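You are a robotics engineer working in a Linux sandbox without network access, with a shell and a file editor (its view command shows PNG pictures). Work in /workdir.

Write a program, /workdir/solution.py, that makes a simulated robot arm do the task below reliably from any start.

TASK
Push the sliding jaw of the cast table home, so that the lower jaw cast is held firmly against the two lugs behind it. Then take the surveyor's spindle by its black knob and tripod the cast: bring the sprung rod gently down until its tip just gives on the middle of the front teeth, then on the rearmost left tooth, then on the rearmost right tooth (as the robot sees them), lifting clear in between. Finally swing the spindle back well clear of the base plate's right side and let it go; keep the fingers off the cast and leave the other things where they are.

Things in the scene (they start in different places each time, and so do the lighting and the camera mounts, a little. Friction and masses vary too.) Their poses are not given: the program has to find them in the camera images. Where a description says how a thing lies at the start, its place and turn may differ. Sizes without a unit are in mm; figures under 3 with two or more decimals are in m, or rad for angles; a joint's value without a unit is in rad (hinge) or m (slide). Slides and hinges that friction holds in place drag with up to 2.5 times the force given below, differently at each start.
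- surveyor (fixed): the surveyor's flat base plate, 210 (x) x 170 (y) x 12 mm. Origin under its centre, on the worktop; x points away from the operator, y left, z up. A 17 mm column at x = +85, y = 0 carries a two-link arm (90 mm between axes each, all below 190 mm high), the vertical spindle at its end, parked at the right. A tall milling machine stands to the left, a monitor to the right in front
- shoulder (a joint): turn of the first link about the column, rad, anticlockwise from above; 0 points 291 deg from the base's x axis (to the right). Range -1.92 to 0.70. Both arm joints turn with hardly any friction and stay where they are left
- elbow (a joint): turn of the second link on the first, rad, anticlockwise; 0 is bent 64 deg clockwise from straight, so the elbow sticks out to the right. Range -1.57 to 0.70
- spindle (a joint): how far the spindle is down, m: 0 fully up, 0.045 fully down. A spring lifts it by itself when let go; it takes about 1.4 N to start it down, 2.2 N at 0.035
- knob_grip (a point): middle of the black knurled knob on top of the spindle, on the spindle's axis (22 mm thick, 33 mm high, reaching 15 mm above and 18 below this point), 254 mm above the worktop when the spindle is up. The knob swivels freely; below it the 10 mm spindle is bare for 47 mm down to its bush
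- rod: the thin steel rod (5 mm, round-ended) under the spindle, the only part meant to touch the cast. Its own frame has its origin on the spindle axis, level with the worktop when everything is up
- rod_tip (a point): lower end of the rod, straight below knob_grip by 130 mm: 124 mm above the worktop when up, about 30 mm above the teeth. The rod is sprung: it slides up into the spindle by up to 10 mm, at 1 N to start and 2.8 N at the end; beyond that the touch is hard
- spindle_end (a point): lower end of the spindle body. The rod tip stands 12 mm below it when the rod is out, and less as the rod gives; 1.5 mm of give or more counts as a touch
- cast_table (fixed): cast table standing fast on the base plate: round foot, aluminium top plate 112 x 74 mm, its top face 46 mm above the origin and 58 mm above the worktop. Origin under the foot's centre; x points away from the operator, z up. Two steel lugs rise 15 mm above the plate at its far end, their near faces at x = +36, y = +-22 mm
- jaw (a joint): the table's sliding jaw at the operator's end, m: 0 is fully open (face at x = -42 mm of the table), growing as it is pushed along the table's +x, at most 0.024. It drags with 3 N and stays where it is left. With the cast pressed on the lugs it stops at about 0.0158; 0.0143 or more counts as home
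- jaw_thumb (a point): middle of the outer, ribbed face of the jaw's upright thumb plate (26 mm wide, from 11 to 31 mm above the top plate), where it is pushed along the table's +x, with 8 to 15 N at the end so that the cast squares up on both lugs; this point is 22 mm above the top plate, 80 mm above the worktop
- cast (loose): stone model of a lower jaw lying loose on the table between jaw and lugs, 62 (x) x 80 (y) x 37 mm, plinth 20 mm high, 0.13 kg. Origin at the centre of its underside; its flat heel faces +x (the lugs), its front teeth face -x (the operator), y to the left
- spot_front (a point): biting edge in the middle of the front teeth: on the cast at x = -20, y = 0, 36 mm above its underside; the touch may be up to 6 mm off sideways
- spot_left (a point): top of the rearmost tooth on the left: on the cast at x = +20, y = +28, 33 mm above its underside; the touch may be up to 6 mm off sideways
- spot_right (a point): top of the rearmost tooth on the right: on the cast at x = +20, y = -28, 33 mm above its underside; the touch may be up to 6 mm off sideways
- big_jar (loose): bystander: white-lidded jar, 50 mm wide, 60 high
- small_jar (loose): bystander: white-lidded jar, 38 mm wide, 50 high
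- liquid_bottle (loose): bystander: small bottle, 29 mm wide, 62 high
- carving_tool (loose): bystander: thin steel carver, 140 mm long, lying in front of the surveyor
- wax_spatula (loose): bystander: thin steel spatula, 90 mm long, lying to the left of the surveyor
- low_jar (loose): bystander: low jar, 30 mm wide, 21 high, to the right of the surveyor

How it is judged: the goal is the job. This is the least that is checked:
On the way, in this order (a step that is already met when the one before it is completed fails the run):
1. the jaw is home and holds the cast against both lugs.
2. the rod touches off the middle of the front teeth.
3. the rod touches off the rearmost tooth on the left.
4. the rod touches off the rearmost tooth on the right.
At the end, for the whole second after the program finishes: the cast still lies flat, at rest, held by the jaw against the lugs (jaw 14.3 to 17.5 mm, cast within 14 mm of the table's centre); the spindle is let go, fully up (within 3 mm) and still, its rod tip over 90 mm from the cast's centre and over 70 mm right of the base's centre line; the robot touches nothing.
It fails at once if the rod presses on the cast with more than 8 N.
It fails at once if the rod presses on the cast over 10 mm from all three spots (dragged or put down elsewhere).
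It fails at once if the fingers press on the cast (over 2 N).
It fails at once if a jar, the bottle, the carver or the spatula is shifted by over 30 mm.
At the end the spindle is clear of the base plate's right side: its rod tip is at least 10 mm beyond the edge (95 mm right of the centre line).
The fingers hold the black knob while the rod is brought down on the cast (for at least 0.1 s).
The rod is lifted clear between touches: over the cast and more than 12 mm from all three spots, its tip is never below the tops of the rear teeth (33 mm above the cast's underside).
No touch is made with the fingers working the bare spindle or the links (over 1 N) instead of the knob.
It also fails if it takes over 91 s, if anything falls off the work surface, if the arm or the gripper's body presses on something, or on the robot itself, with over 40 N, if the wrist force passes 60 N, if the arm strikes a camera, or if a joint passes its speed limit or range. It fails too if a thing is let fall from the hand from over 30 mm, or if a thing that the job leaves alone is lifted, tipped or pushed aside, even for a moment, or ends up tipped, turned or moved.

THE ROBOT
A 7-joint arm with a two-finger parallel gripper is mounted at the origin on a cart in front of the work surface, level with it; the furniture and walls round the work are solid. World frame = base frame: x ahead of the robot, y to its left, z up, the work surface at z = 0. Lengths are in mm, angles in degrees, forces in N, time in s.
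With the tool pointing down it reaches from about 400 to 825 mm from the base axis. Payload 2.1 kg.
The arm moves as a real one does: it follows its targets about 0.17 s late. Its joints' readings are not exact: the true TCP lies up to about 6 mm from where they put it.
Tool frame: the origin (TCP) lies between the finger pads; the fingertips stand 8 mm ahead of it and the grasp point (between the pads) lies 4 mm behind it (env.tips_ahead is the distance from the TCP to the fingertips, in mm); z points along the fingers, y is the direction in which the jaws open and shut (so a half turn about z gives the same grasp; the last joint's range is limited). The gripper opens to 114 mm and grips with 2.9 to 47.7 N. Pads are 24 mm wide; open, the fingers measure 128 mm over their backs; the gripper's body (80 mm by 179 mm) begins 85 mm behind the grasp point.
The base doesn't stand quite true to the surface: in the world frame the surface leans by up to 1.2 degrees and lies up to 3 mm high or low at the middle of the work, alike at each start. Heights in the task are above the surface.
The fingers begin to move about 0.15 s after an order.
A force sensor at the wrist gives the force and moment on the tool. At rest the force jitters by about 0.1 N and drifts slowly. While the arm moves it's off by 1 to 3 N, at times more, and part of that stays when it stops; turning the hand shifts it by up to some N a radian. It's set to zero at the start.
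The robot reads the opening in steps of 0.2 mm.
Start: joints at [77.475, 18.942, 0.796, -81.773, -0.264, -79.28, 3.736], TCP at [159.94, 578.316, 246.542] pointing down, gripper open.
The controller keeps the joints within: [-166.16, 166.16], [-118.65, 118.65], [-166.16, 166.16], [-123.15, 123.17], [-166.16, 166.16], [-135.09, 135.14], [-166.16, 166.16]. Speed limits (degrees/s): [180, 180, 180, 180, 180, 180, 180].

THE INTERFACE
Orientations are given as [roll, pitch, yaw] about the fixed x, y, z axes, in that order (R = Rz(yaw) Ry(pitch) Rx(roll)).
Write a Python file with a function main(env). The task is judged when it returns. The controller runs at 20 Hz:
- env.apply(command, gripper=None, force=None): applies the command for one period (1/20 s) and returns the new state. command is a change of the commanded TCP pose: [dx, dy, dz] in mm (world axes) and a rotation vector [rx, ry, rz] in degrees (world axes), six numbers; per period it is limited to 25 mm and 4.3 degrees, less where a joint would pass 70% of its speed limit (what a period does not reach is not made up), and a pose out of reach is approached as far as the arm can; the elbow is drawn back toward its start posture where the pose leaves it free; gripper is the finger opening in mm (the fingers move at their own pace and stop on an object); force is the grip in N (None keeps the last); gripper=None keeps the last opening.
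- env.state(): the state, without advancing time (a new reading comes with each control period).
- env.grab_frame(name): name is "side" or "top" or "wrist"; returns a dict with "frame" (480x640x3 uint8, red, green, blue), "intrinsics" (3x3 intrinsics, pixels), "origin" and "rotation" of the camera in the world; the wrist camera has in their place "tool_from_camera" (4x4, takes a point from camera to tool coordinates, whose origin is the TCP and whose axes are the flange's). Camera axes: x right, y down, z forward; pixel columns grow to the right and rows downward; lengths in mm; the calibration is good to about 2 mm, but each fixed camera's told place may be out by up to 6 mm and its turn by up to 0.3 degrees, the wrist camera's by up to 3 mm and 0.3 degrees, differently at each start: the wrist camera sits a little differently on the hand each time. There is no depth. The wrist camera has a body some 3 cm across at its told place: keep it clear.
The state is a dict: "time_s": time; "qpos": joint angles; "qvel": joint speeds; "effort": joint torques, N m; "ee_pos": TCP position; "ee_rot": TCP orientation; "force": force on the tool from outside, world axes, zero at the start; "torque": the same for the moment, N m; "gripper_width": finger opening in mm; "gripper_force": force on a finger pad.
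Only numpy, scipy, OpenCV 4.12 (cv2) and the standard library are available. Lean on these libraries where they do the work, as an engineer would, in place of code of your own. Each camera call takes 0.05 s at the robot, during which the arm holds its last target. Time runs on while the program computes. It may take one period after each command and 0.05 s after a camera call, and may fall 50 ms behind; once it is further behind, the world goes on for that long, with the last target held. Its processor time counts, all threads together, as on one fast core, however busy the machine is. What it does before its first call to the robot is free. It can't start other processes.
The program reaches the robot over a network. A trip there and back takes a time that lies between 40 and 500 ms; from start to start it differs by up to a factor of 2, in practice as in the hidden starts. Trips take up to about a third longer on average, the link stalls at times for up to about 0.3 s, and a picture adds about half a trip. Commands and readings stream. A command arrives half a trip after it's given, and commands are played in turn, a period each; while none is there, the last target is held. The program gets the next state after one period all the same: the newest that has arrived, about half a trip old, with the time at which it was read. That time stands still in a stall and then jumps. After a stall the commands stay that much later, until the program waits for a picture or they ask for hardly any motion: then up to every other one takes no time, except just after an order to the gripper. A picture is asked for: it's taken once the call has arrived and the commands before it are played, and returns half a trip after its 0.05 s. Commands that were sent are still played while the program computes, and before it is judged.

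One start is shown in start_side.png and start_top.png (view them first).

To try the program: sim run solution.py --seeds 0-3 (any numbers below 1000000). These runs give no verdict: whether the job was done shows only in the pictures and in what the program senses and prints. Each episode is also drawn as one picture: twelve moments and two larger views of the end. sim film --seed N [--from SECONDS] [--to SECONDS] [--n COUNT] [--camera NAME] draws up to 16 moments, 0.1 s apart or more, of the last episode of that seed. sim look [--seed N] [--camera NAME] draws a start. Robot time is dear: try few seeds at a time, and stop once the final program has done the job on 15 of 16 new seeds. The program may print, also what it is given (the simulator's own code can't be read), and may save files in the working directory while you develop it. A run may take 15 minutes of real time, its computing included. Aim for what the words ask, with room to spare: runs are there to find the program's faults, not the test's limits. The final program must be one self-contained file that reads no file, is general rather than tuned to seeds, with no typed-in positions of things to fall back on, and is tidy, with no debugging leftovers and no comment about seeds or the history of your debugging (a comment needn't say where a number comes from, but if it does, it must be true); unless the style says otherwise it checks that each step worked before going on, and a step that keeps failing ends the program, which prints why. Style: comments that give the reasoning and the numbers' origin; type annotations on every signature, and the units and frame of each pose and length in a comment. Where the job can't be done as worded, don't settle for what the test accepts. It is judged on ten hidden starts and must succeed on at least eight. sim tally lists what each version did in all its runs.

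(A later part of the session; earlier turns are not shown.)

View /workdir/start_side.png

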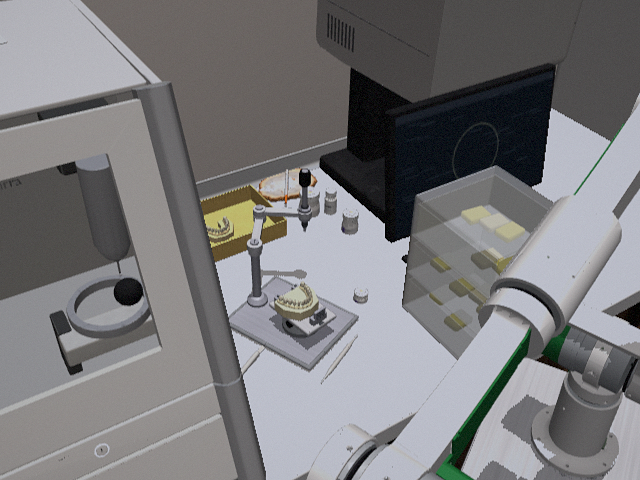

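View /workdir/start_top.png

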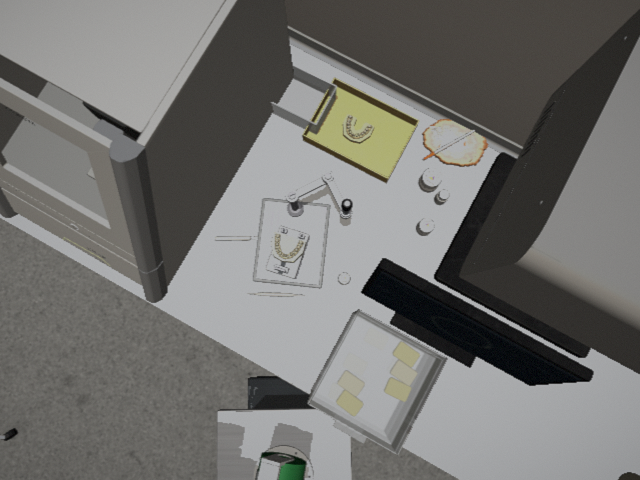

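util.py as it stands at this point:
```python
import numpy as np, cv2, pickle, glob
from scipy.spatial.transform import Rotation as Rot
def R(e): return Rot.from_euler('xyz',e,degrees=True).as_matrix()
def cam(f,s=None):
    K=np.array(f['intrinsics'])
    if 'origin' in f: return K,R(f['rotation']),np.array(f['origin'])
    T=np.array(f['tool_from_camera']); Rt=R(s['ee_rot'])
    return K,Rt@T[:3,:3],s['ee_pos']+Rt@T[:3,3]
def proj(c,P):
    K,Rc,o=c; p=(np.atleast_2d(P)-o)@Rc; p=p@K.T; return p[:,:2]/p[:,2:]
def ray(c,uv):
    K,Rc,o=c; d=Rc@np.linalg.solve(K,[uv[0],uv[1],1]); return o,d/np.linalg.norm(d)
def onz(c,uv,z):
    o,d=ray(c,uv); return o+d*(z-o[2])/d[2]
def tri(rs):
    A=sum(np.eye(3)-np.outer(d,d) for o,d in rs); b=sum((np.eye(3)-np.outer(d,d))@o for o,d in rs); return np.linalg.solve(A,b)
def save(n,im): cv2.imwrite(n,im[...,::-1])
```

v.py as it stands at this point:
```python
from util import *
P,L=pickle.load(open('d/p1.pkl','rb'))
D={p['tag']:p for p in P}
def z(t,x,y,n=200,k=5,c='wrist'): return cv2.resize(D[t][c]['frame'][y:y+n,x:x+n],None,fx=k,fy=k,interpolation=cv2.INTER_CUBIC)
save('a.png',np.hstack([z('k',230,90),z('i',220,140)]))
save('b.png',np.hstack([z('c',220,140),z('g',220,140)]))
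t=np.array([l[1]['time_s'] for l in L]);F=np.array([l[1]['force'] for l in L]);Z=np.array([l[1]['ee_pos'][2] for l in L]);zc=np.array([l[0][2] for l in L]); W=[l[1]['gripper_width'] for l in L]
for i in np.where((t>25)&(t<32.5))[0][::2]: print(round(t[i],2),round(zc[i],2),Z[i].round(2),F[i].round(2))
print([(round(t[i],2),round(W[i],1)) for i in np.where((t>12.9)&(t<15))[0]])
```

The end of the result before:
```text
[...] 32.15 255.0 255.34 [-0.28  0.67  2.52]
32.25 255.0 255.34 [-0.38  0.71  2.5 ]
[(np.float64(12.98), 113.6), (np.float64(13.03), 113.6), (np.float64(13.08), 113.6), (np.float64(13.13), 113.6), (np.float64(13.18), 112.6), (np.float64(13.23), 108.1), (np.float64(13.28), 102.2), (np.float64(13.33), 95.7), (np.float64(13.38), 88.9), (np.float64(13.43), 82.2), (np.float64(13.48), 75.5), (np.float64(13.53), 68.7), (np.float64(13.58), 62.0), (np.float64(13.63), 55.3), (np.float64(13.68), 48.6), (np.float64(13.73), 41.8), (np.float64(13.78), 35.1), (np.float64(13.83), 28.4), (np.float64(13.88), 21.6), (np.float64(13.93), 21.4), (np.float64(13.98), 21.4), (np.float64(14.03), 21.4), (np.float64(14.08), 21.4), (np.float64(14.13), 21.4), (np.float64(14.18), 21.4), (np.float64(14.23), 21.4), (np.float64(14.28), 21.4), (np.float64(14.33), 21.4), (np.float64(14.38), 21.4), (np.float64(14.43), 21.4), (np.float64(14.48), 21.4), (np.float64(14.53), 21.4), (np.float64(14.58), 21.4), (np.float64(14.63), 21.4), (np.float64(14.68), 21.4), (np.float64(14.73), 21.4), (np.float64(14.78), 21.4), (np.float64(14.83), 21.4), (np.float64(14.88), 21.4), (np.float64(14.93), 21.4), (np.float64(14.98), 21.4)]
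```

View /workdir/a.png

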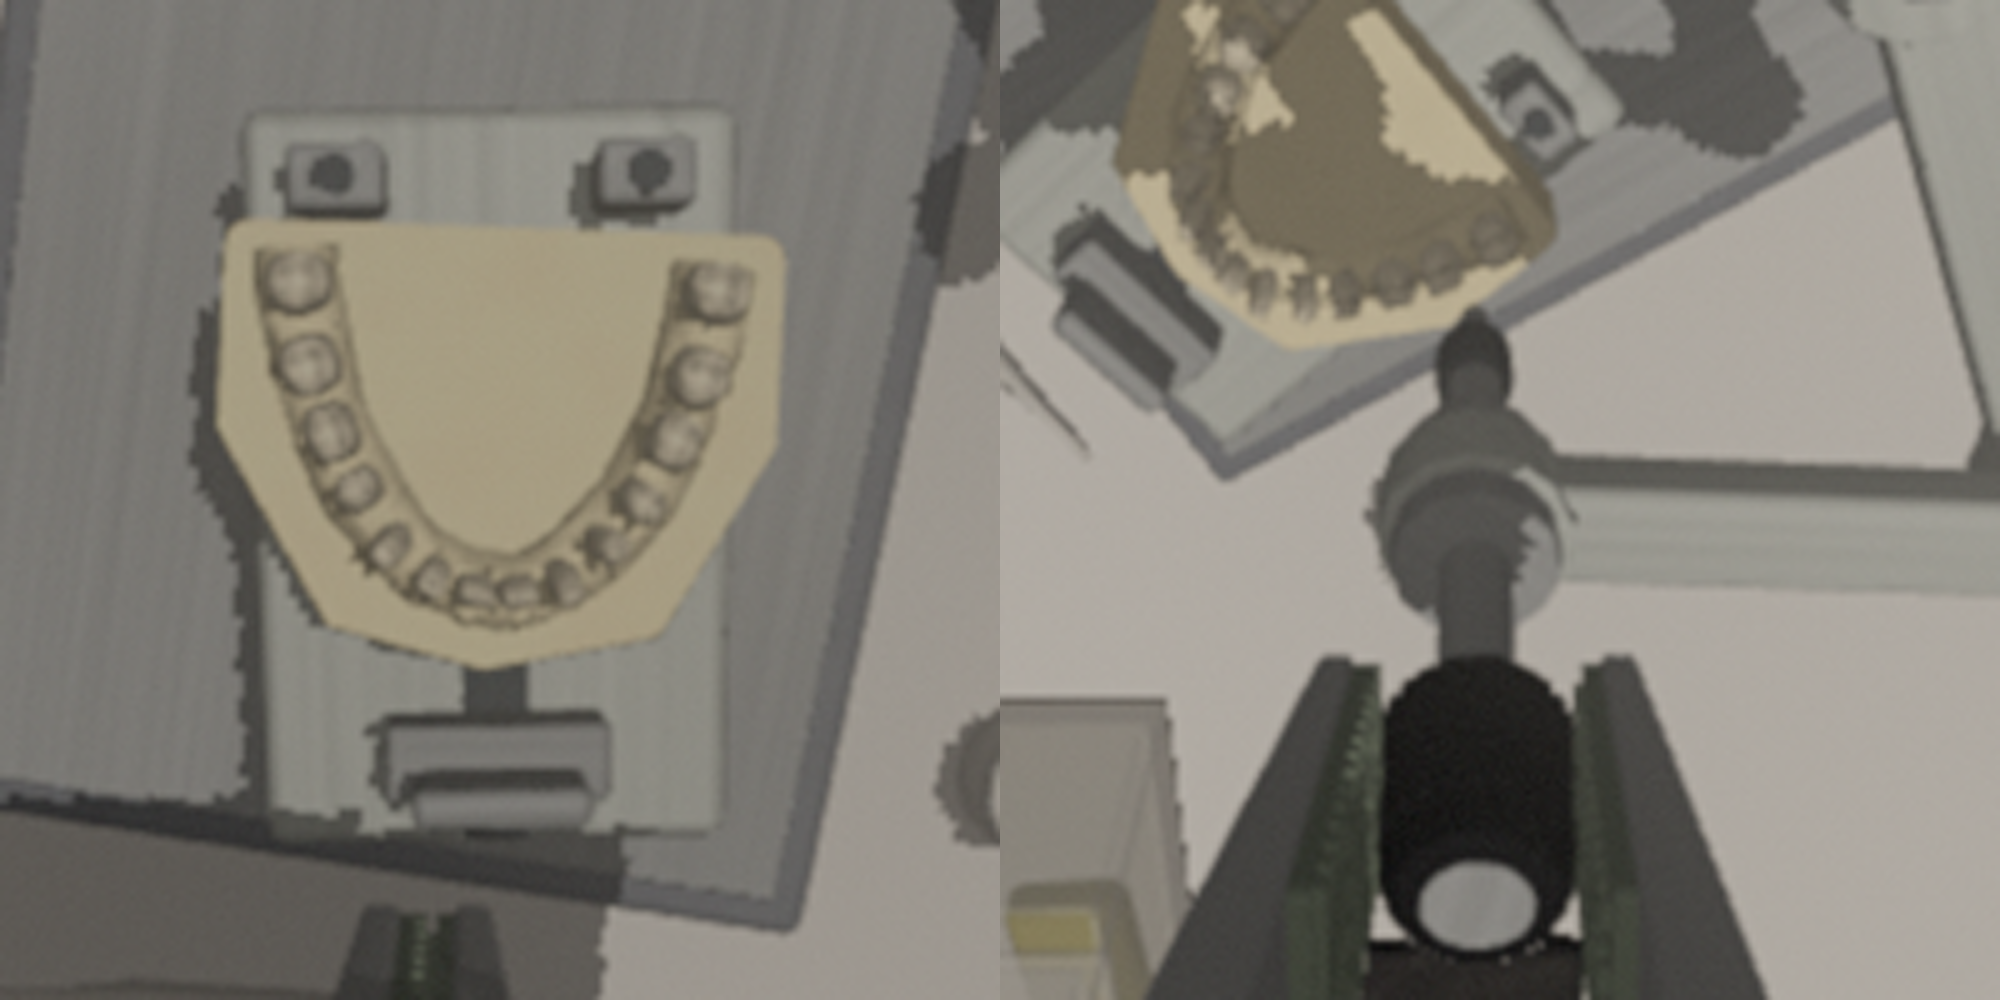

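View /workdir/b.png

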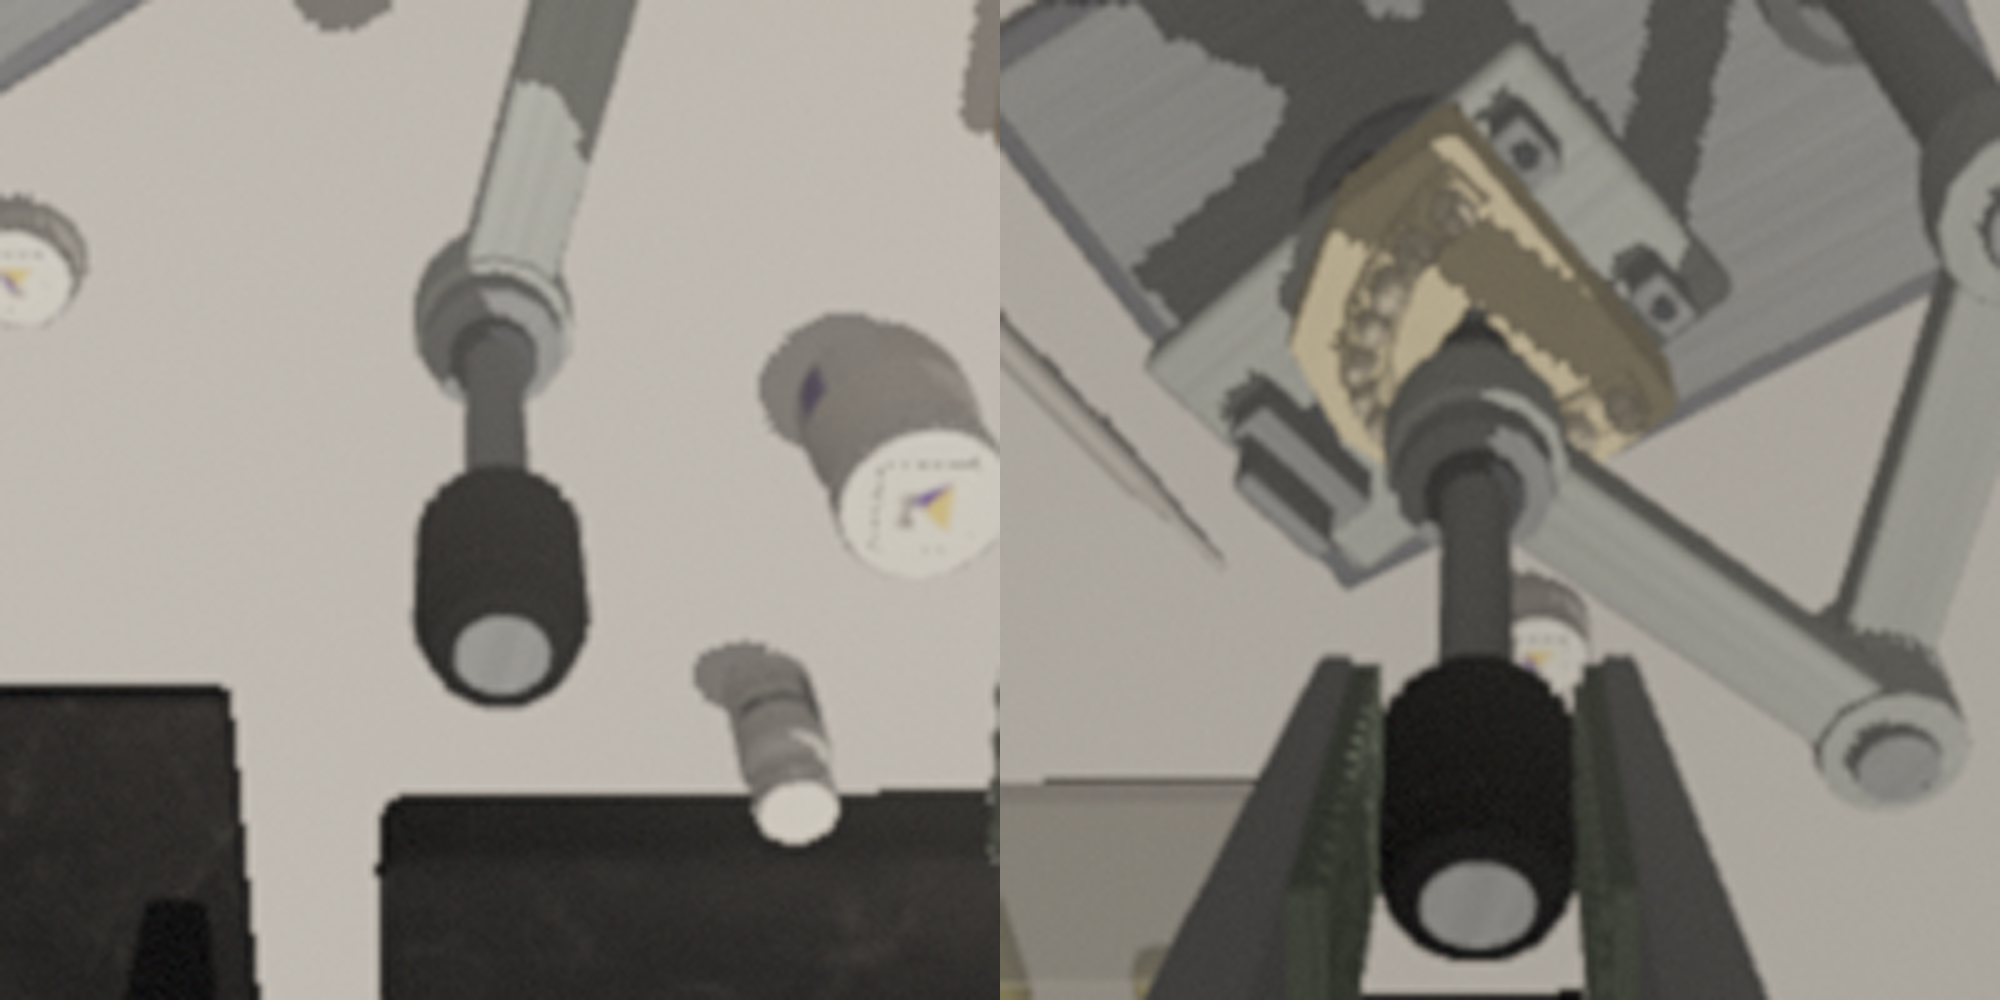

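```bash
cd /workdir; for s in 4 5 6 7 8 9 10 11 12 13 14; do sim look --seed $s --camera top; done >/dev/null; cat > v.py <<'E'
from util import *
fs=['start_top.png']+['pics/look_%d.png'%i for i in range(6,17)]
ims=[cv2.resize(cv2.imread(f)[140:330,210:400],(500,500),interpolation=cv2.INTER_CUBIC) for f in fs]
cv2.imwrite('a.png',np.vstack([np.hstack(ims[i:i+4]) for i in (0,4,8)]))
E
ls pics; python3 v.py
```

View /workdir/a.png

```text
film_5_1.png
look_1.png
look_10.png
look_11.png
look_12.png
look_13.png
look_14.png
look_15.png
look_16.png
look_2.png
look_3.png
look_4.png
look_5.png
look_6.png
look_7.png
look_8.png
look_9.png
```

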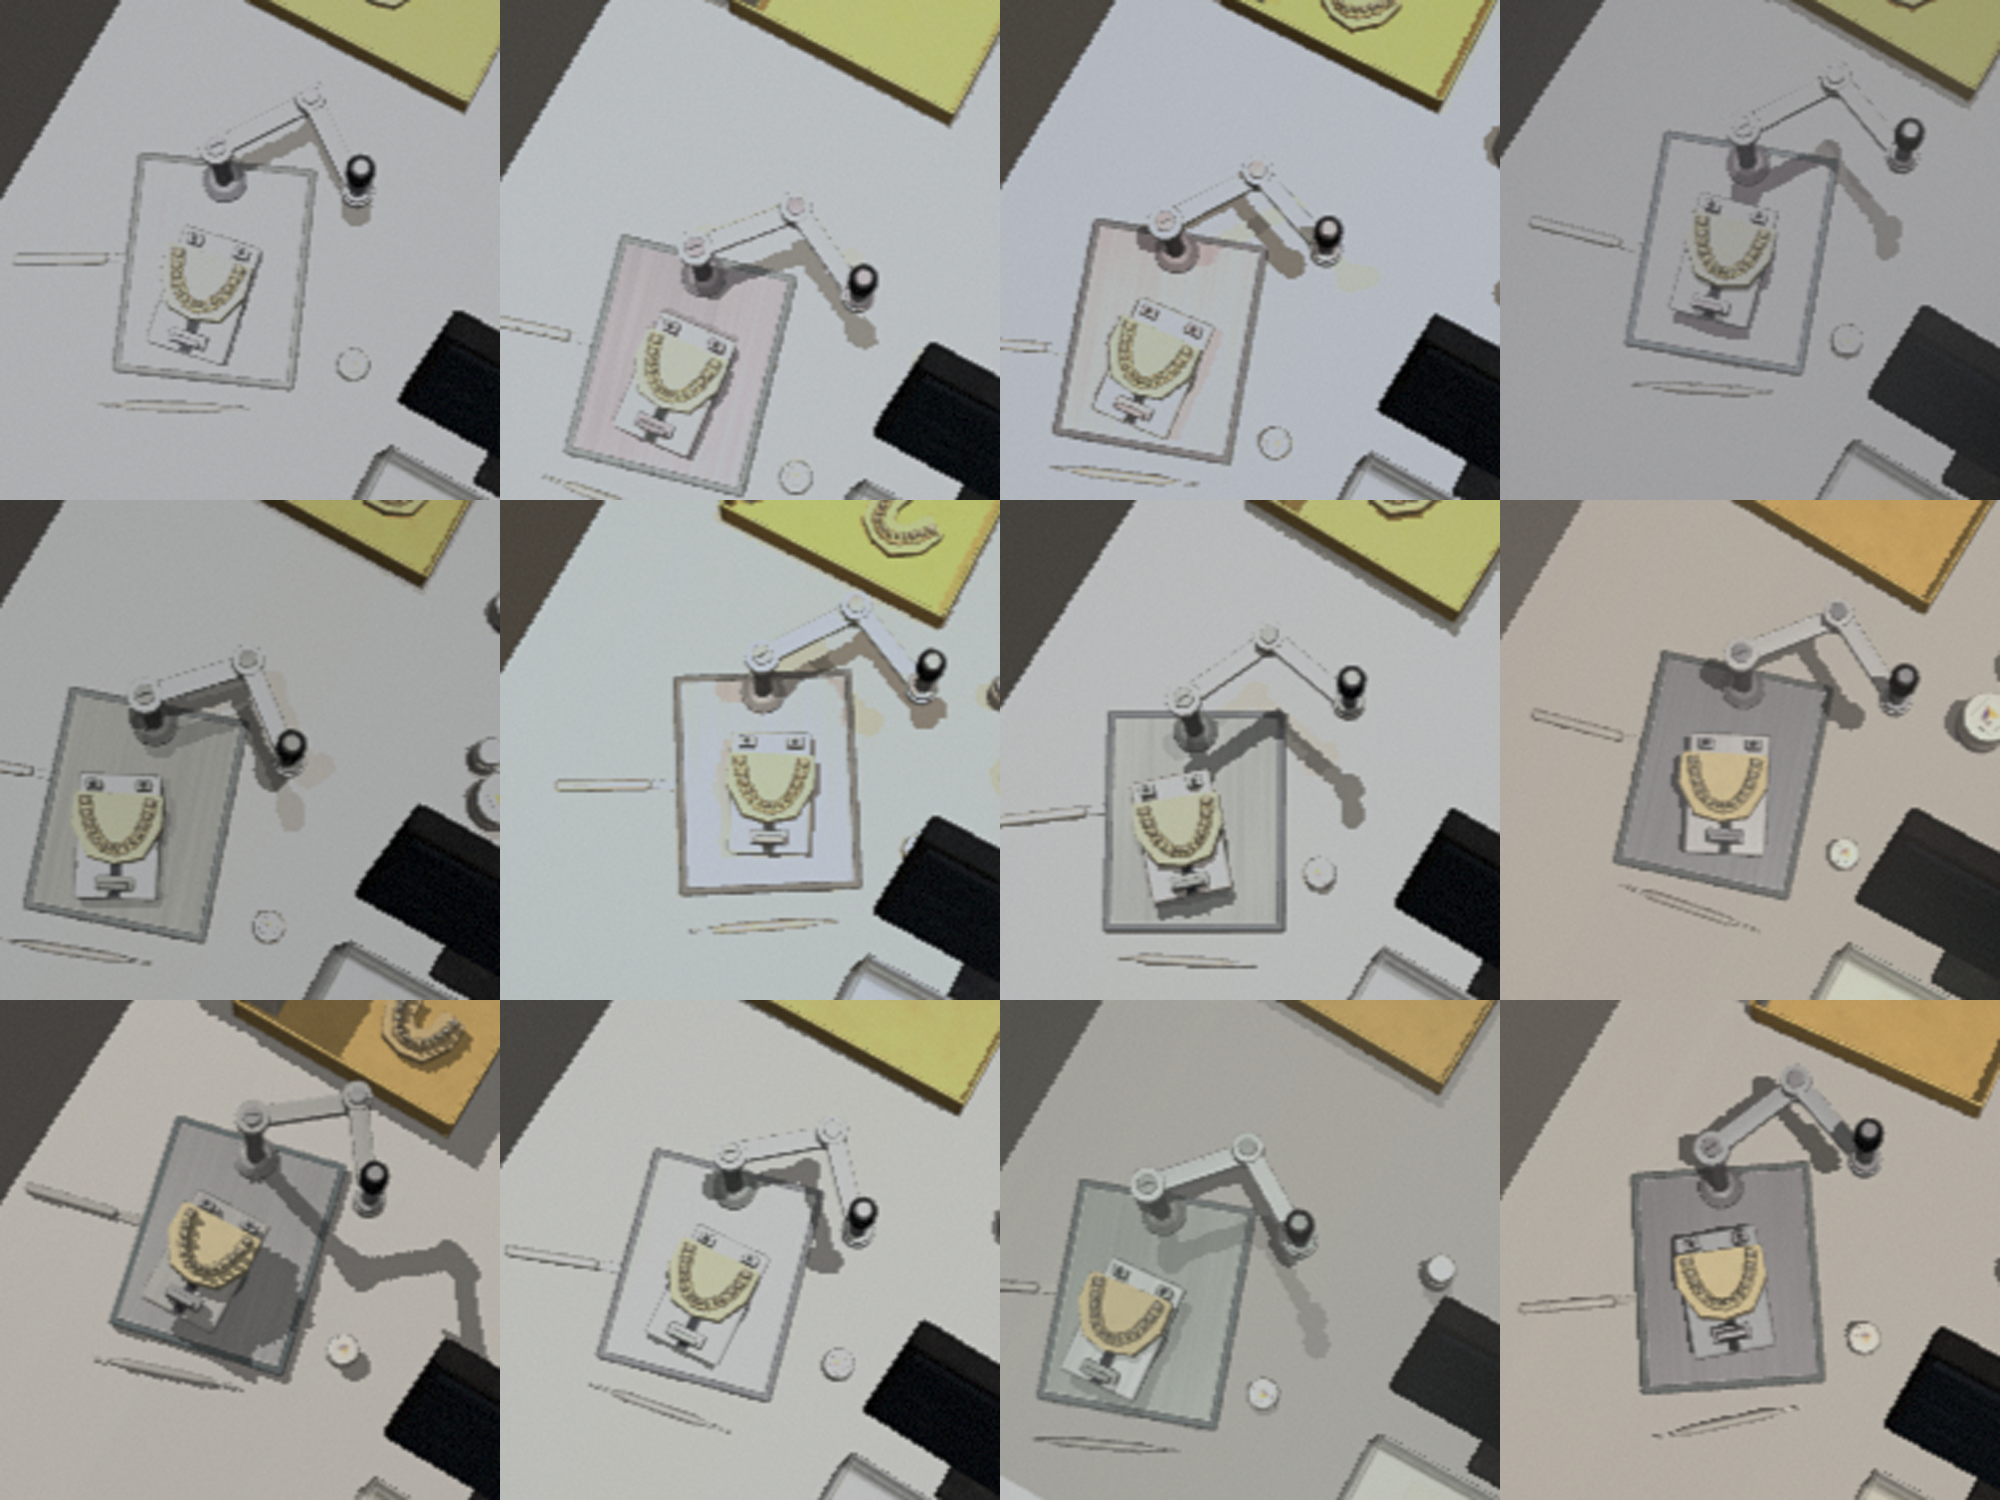

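```bash
cd /workdir; cat > coarse.py <<'E'
def tcam(f):
    return np.array(f['intrinsics']),Rot.from_euler('xyz',f['rotation'],degrees=True).as_matrix(),np.array(f['origin'])
def pr(c,P):
    K,Rc,o=c; p=(P-o)@Rc@K.T; return (p[...,:2]/p[...,2:]).astype(np.float32)
def rect(f,z,c0,h,st):
    g=np.arange(-h,h+st,st); X,Y=np.meshgrid(g+c0[0],g+c0[1]); P=np.dstack([X,Y,X*0+z])
    return cv2.remap(f['frame'],pr(tcam(f),P),None,cv2.INTER_LINEAR).mean(2).astype(np.float32),P
def coarse(f):
    im,P=rect(f,10,(600,0),400,2.)
    bh=np.minimum(cv2.morphologyEx(np.log(im+10),cv2.MORPH_BLACKHAT,np.ones((7,7))),.2)
    g=np.arange(-140,142,2.);X,Y=np.meshgrid(g,g);best=(-1,)
    for yaw in range(-44,45,2):
        c,s=np.cos(np.radians(yaw)),np.sin(np.radians(yaw)); d=np.maximum(abs(c*X+s*Y)-103,abs(c*Y-s*X)-83)
        T=np.exp(-d*d/18); T2=np.exp(-d*d/200); T=T/T.sum()-T2/T2.sum()
        _,m,_,l=cv2.minMaxLoc(cv2.matchTemplate(bh,T.astype(np.float32),cv2.TM_CCORR))
        if m>best[0]: best=(m,P[l[1]+70,l[0]+70],yaw)
    m,b,yaw=best; c,s=np.cos(np.radians(yaw)),np.sin(np.radians(yaw))
    col=b[:2]+85*np.array([c,s])
    im,P=rect(f,262,col,200,1.)
    g=np.arange(-22,23);r=np.hypot(*np.meshgrid(g,g)); T=np.exp(-(r-9)**2/10).astype(np.float32)
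    sc=cv2.matchTemplate(-im,T,cv2.TM_CCOEFF_NORMED); P=P[22:-22,22:-22]
    sc[np.linalg.norm(P[...,:2]-col,axis=2)>185]=0
    _,m2,_,l=cv2.minMaxLoc(sc)
    return b,yaw,P[l[1],l[0]],m,m2
E
cat lib.py coarse.py - > probe2.py <<'E'
def main(env):
    a=A(env); a.pic('start',('top','side'))
    b,yaw,knob,m,m2=coarse(a.pics[0]['top']); print(b,yaw,knob,m,m2)
    a.move([400,150,380],ori(65),v=400); a.wait(.6); a.p=a.s['ee_pos'].copy()
    Rb=Rot.from_euler('z',yaw,degrees=True); b[2]=0; c=b+Rb.apply([-20,0,0])
    u=np.array([.5,.866,0]); v=np.array([.866,-.5,0]); Z=np.array([0,0,1.])
    def view(tag,p,r):
        a.move(p,r,v=250); a.wait(.4); a.pic(tag)
    view('o1',c-50*v+0*u+230*Z,ori(60))
    view('o2',c-50*v-70*u+230*Z,ori(60))
    view('o3',c+30*v-30*u+300*Z,ori(60))
    a.move(c-60*v+300*Z,v=250); a.wait(.05,gripper=0)
    view('n1',c+Rb.apply([-70,-30,130]),ori(yaw+80))
    a.move(c-60*v+240*Z,v=250)
    view('c1',c-40*v-50*u+240*Z,ori(60,20))
    view('c2',c-0*v-10*u+240*Z,ori(60,20))
    a.move(c+310*Z,v=250); a.wait(.05,gripper=114)
    knob[2]=0
    view('k1',knob+60*u+310*Z,ori(60,20))
    view('k2',knob+10*u+300*Z,ori(60,20))
    a.dump('d/p2_%d.pkl'%a.pics[0]['top']['origin'][2]+'_%d'%a.pics[0]['top']['origin'][0])
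E
cat lib.py coarse.py - > t.py <<'E'
import glob
for f in sorted(glob.glob('d/p0*')):
    t=time.time();print(coarse(pickle.load(open(f,'rb'))['top']),time.time()-t)
f=pickle.load(open(f,'rb'))['top']
for n in ['start_top.png']+['pics/look_%d.png'%i for i in range(6,17)]:
    f['frame']=cv2.imread(n)[...,::-1].copy(); print(coarse(f))
E
python3 t.py
```

```text
(array([532., -26.,  10.]), 0, array([ 608., -161.,  262.]), 0.05777984857559204, 0.7100299000740051) 0.17245221138000488
(array([576., -44.,  10.]), -16, array([ 604.70724415, -181.42917524,  262.        ]), 0.06254792213439941, 0.6470540761947632) 0.14135360717773438
(array([520., -54.,  10.]), -4, array([ 577.79294427, -191.92930027,  262.        ]), 0.07484503835439682, 0.6542701125144958) 0.24972987174987793
(array([528., -34.,  10.]), -16, array([ 532.70724415, -168.42917524,  262.        ]), 0.07074674218893051, 0.7014461159706116) 0.19034695625305176
(array([568., -28.,  10.]), -6, array([ 612.53436111, -150.88491938,  262.        ]), 0.07062394171953201, 0.7208846211433411)
(array([482.,   2.,  10.]), -14, array([ 526.47513673, -152.56336113,  262.        ]), 0.07243174314498901, 0.7604765295982361)
(array([ 858., -210.,   10.]), -28, array([ 786.05054539, -261.90508284,  262.        ]), 0.054326776415109634, 0.39033785462379456)
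(array([586., -44.,  10.]), -10, array([ 642.70865901, -189.7600951 ,  262.        ]), 0.06578443199396133, 0.7115164399147034)
(array([528.,  44.,  10.]), -10, array([553.70865901, -97.7600951 , 262.        ]), 0.07494457066059113, 0.6669669151306152)
(array([558., -76.,  10.]), 2, array([ 617.9482203 , -207.03354278,  262.        ]), 0.06809483468532562, 0.6818236112594604)
(array([522., -10.,  10.]), 0, array([ 604., -144.,  262.]), 0.05831165611743927, 0.7238293290138245)
(array([ 858., -206.,   10.]), -30, array([1085.61215932, -266.5       ,  262.        ]), 0.049588508903980255, 1.0)
(array([592., -42.,  10.]), -18, array([ 607.83980389, -162.26644452,  262.        ]), 0.06975537538528442, 0.7173460721969604)
(array([ 852., -232.,   10.]), -28, array([1085.05054539, -223.90508284,  262.        ]), 0.061187922954559326, 0.8564340472221375)
(array([538.,  34.,  10.]), -10, array([ 569.70865901, -103.7600951 ,  262.        ]), 0.07461804896593094, 0.648452877998352)
(array([562., -38.,  10.]), 4, array([ 641.79294427, -158.07069973,  262.        ]), 0.0653243288397789, 0.6267207264900208)
```

```bash
cd /workdir; sed -i 's/rect(f,10,(600,0),400,2.)/rect(f,10,(550,0),330,2.)/' coarse.py; cat lib.py coarse.py > t2.py; tail -6 t.py >> t2.py; python3 t2.py; (cat lib.py coarse.py; sed -n '/^def main/,$p' probe2.py) > p.py; mv p.py probe2.py; sim run probe2.py --seeds 5,6,8,11 2>&1 | cut -c1-200
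```

```text
(array([532., -26.,  10.]), 0, array([ 608., -161.,  262.]), 0.05777984857559204, 0.7100299000740051) 0.21499133110046387
(array([576., -44.,  10.]), -16, array([ 604.70724415, -181.42917524,  262.        ]), 0.06254792213439941, 0.6470540761947632) 0.1691727638244629
(array([520., -54.,  10.]), -4, array([ 577.79294427, -191.92930027,  262.        ]), 0.07484503090381622, 0.6542701125144958) 0.1655745506286621
(array([528., -34.,  10.]), -16, array([ 532.70724415, -168.42917524,  262.        ]), 0.07074673473834991, 0.7014461159706116) 0.17768216133117676
(array([568., -28.,  10.]), -6, array([ 612.53436111, -150.88491938,  262.        ]), 0.07062393426895142, 0.7208846211433411)
(array([482.,   2.,  10.]), -14, array([ 526.47513673, -152.56336113,  262.        ]), 0.07243174314498901, 0.7604765295982361)
(array([506.,  20.,  10.]), -10, array([ 564.70865901, -125.7600951 ,  262.        ]), 0.050617605447769165, 0.7439883947372437)
(array([586., -44.,  10.]), -10, array([ 642.70865901, -189.7600951 ,  262.        ]), 0.06578442454338074, 0.7115164399147034)
(array([528.,  44.,  10.]), -10, array([553.70865901, -97.7600951 , 262.        ]), 0.07494458556175232, 0.6669669151306152)
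(array([558., -76.,  10.]), 2, array([ 617.9482203 , -207.03354278,  262.        ]), 0.06809483468532562, 0.6818236112594604)
(array([522., -10.,  10.]), 0, array([ 604., -144.,  262.]), 0.05831165611743927, 0.7238293290138245)
(array([568., -38.,  10.]), -12, array([ 606.14254606, -184.67249372,  262.        ]), 0.04276242107152939, 0.6813599467277527)
(array([592., -42.,  10.]), -18, array([ 607.83980389, -162.26644452,  262.        ]), 0.06975537538528442, 0.7173460721969604)
(array([566., -26.,  10.]), -14, array([ 579.47513673, -152.56336113,  262.        ]), 0.055736228823661804, 0.7267942428588867)
(array([538.,  34.,  10.]), -10, array([ 569.70865901, -103.7600951 ,  262.        ]), 0.07461805641651154, 0.648452877998352)
(array([562., -38.,  10.]), 4, array([ 641.79294427, -158.07069973,  262.        ]), 0.0653243362903595, 0.6267207264900208)
seed 5: ran (16.51 s, 0.14 s of it while the program computed)
  peaks (forces smoothed over 0.04 s; joint_speed as a share of its limit): {'wrist_N': 1.83, 'joint_speed': 0.2}
  printed:
    start 0.21 [ 0.36 -0.12  0.02] [-1.7968e+02 -1.6000e-01  7.4660e+01] [ 78.  19.   1. -82.  -0. -79.   4.] [ 0.4  -0.46  0.5 ] 113.62799999999999
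    [496.   8.  10.] -12 [ 553.14254606 -142.67249372  262.        ] 0.07184097170829773 0.7350403070449829
    o1 4.78 [ 0.48  0.68 -0.49] [1.797e+02 1.600e-01 6.027e+01] [  27.    3.  -18. -104.    0.  -73.  -51.] [ 0.49  0.16 -0.18] 113.62799999999999
    o2 5.74 [-0.   -2.53  0.08] [1.7971e+02 1.5000e-01 5.9730e+01] [  21.   -2.  -18. -108.   -1.  -74.  -57.] [ 1.25  0.17 -0.12] 113.62799999999999
    o3 7.01 [-0.99 -1.87 -0.27] [179.87   0.23  59.92] [ 13.   7. -13. -91.   1. -83. -60.] [ 1.28  0.34 -0.11] 113.62799999999999
    n1 9.32 [ 0.58 -0.28  0.42] [1.7964e+02 1.2000e-01 6.8170e+01] [  16.    3.  -11. -118.    0.  -60.  -63.] [1.29 0.57 0.68] 0.408
    c1 11.43 [ 0.49 -1.89  0.21] [179.56  20.08  59.88] [  19.    7.   -5. -102.  -14.  -86.  -43.] [ 1.85  1.69 -1.25] 0.408
    c2 12.36 [ 0.08 -2.32  0.3 ] [179.58  20.15  59.86] [ 18.  13.  -4. -94. -14. -87. -43.] [ 2.08  1.84 -1.55] 0.408
    k1 14.32 [ 0.11 -2.29  0.39] [179.6   20.14  59.9 ] [  7.  24.  -5. -71. -15. -96. -58.] [ 2.25  1.83 -1.4 ] 113.62799999999999
    k2 15.19 [ 0.28 -2.53  0.26] [179.57  20.16  59.75] [  4.  21.  -6. -76. -16. -92. -61.] [ 1.63  2.04 -1.22] 113.62799999999999
seed 6: ran (17.38 s, 0.3 s of it while the program computed)
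  peaks (forces smoothed over 0.04 s; joint_speed as a share of its limit): {'wrist_N': 1.61, 'joint_speed': 0.2}
  printed:
    start 0.26 [ 0.   -0.03 -0.01] [-1.7965e+02 -1.6000e-01  7.4680e+01] [ 78.  19.   1. -82.   0. -79.   4.] [-0.34  0.06  0.02] 113.62799999999999
    [562. -64.  10.] -8 [ 625.17278584 -211.82971358  262.        ] 0.08076067268848419 0.7049658894538879
    o1 5.33 [ 0.29 -1.82 -1.14] [179.78   0.25  59.91] [ 15.  11. -18. -95.   3. -74. -63.] [ 0.97 -0.63 -0.14] 113.62799999999999
    o2 6.33 [ 0.61 -0.76  0.08] [1.7968e+02 1.5000e-01 6.0020e+01] [  8.   7. -17. -99.   2. -74. -69.] [ 1.15 -0.59 -0.01] 113.62799999999999
    o3 7.62 [-1.08 -2.09 -0.21] [179.87   0.23  59.85] [  1.  15. -10. -81.   2. -84. -69.] [ 1.61 -0.79 -0.05] 113.62799999999999
    n1 9.97 [ 0.24 -2.69  0.49] [1.7962e+02 1.5000e-01 7.1840e+01] [   1.   11.   -8. -108.    1.  -61.  -79.] [ 0.3  -0.05  0.11] 0.408
    c1 12.16 [ 0.54 -2.08  0.27] [179.54  20.09  59.81] [  9.  13.  -5. -94. -16. -84. -52.] [ 0.86 -1.48 -1.54] 0.408
    c2 13.09 [ 0.2  -1.76  0.3 ] [179.58  20.15  59.88] [  9.  20.  -3. -86. -15. -86. -52.] [ 0.99 -1.61 -1.48] 0.408
    k1 15.1 [ 0.15 -2.23  0.42] [179.6   20.13  59.87] [ -1.  34.  -2. -56. -17. -99. -64.] [ 0.88 -1.34 -1.39] 113.62799999999999
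    k2 16.0 [ 0.5  -2.04  0.06] [179.61  20.14  59.86] [ -4.  31.  -3. -62. -17. -95. -67.] [ 1.09 -1.58 -1.55] 113.62799999999999
seed 8: ran (17.41 s, 0.17 s of it while the program computed)
  peaks (forces smoothed over 0.04 s; joint_speed as a share of its limit): {'wrist_N': 1.55, 'joint_speed': 0.25}
  printed:
    start 0.21 [ 0.35 -0.12  0.03] [-1.7968e+02 -1.6000e-01  7.4660e+01] [ 78.  19.   1. -82.  -0. -79.   4.] [ 0.71 -0.08 -0.26] 113.62799999999999
    [ 554. -100.   10.] 0 [ 607. -232.  262.] 0.08157715201377869 0.6749007701873779
    o1 5.54 [-0.63  1.91 -0.86] [179.78   0.24  59.91] [ 12.  10. -18. -96.   3. -74. -67.] [-1.15  0.98 -0.02] 113.62799999999999
    o2 6.51 [-0.12  3.04  0.34] [1.7967e+02 1.4000e-01 6.0070e+01] [  4.   7. -17. -99.   2. -74. -73.] [-0.55  0.59  0.1 ] 113.62799999999999
    o3 7.78 [-2.03  1.76  0.03] [179.87   0.22  59.84] [ -3.  15. -10. -81.   2. -84. -72.] [-0.83  1.49  0.07] 113.62799999999999
    n1 10.1 [-0.56  1.52  0.77] [1.7962e+02 1.4000e-01 7.9920e+01] [  -4.   11.   -8. -108.    2.  -61.  -92.] [ 0.72 -0.18  0.26] 0.408
    c1 12.42 [-0.36  1.68  0.52] [179.53  20.09  59.82] [  5.  12.  -5. -95. -17. -83. -56.] [-0.19  2.    2.12] 0.408
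    c2 13.33 [-0.75  1.76  0.55] [179.58  20.15  59.86] [  5.  18.  -3. -88. -16. -85. -55.] [-0.26  2.52  1.66] 0.408
    k1 15.22 [-0.71  1.72  0.68] [179.59  20.13  59.89] [ -3.  31.  -2. -60. -17. -97. -65.] [-0.5   2.22  1.82] 113.62799999999999
    k2 16.09 [-0.82  0.9   0.44] [179.57  20.15  59.71] [ -5.  29.  -3. -65. -17. -93. -68.] [-0.4   2.37  1.81] 113.62799999999999
seed 11: ran (16.59 s, 0.29 s of it while the program computed)
  peaks (forces smoothed over 0.04 s; joint_speed as a share of its limit): {'wrist_N': 1.56, 'joint_speed': 0.21}
  printed:
    start 0.21 [ 0.36 -0.11  0.05] [-1.7968e+02 -1.6000e-01  7.4660e+01] [ 78.  19.   1. -82.  -0. -79.   4.] [ 0.25 -0.02  0.27] 113.62799999999999
    [594. -52.  10.] -16 [ 605.70724415 -171.42917524  262.        ] 0.07129029929637909 0.7146962881088257
    o1 5.32 [ 1.38 -1.92 -0.26] [179.66   0.18  59.92] [ 15.  14. -16. -91.   4. -75. -62.] [-0.71  0.22  0.07] 113.62799999999999
    o2 6.28 [ 0.54 -0.94  0.08] [1.7969e+02 1.5000e-01 6.0090e+01] [  8.  11. -15. -95.   3. -74. -67.] [-0.31 -0.07 -0.14] 113.62799999999999
    o3 7.55 [-1.1  -2.55 -0.09] [179.84   0.23  59.83] [  1.  19.  -8. -76.   2. -85. -67.] [-0.55  0.04  0.14] 113.62799999999999
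    n1 9.87 [ 0.24 -2.86  0.51] [1.7963e+02 1.2000e-01 6.3790e+01] [   3.   14.   -6. -105.    1.  -61.  -67.] [-0.01  0.26  0.58] 0.408
    c1 11.88 [ 0.53 -2.28  0.28] [179.54  20.08  59.84] [ 10.  17.  -4. -89. -15. -85. -52.] [0.48 1.73 0.62] 0.408
    c2 12.8 [ 0.14 -2.07  0.34] [179.57  20.16  59.86] [  9.  23.  -3. -81. -15. -88. -51.] [0.55 1.4  0.34] 0.408
    k1 14.42 [ 0.13 -2.19  0.45] [179.6   20.12  59.88] [  2.  31.  -2. -61. -17. -98. -60.] [0.27 1.87 0.58] 113.22
    k2 15.28 [ 0.54 -2.2   0.06] [179.6   20.14  59.85] [ -0.  28.  -4. -67. -16. -94. -64.] [0.6  1.84 0.71] 113.62799999999999
seed 5 drawn, picture: /workdir/pics/film_9_5.png
seed 6 drawn, picture: /workdir/pics/film_9_6.png
seed 8 drawn, picture: /workdir/pics/film_9_8.png
seed 11 drawn, picture: /workdir/pics/film_9_11.png
4 run
```

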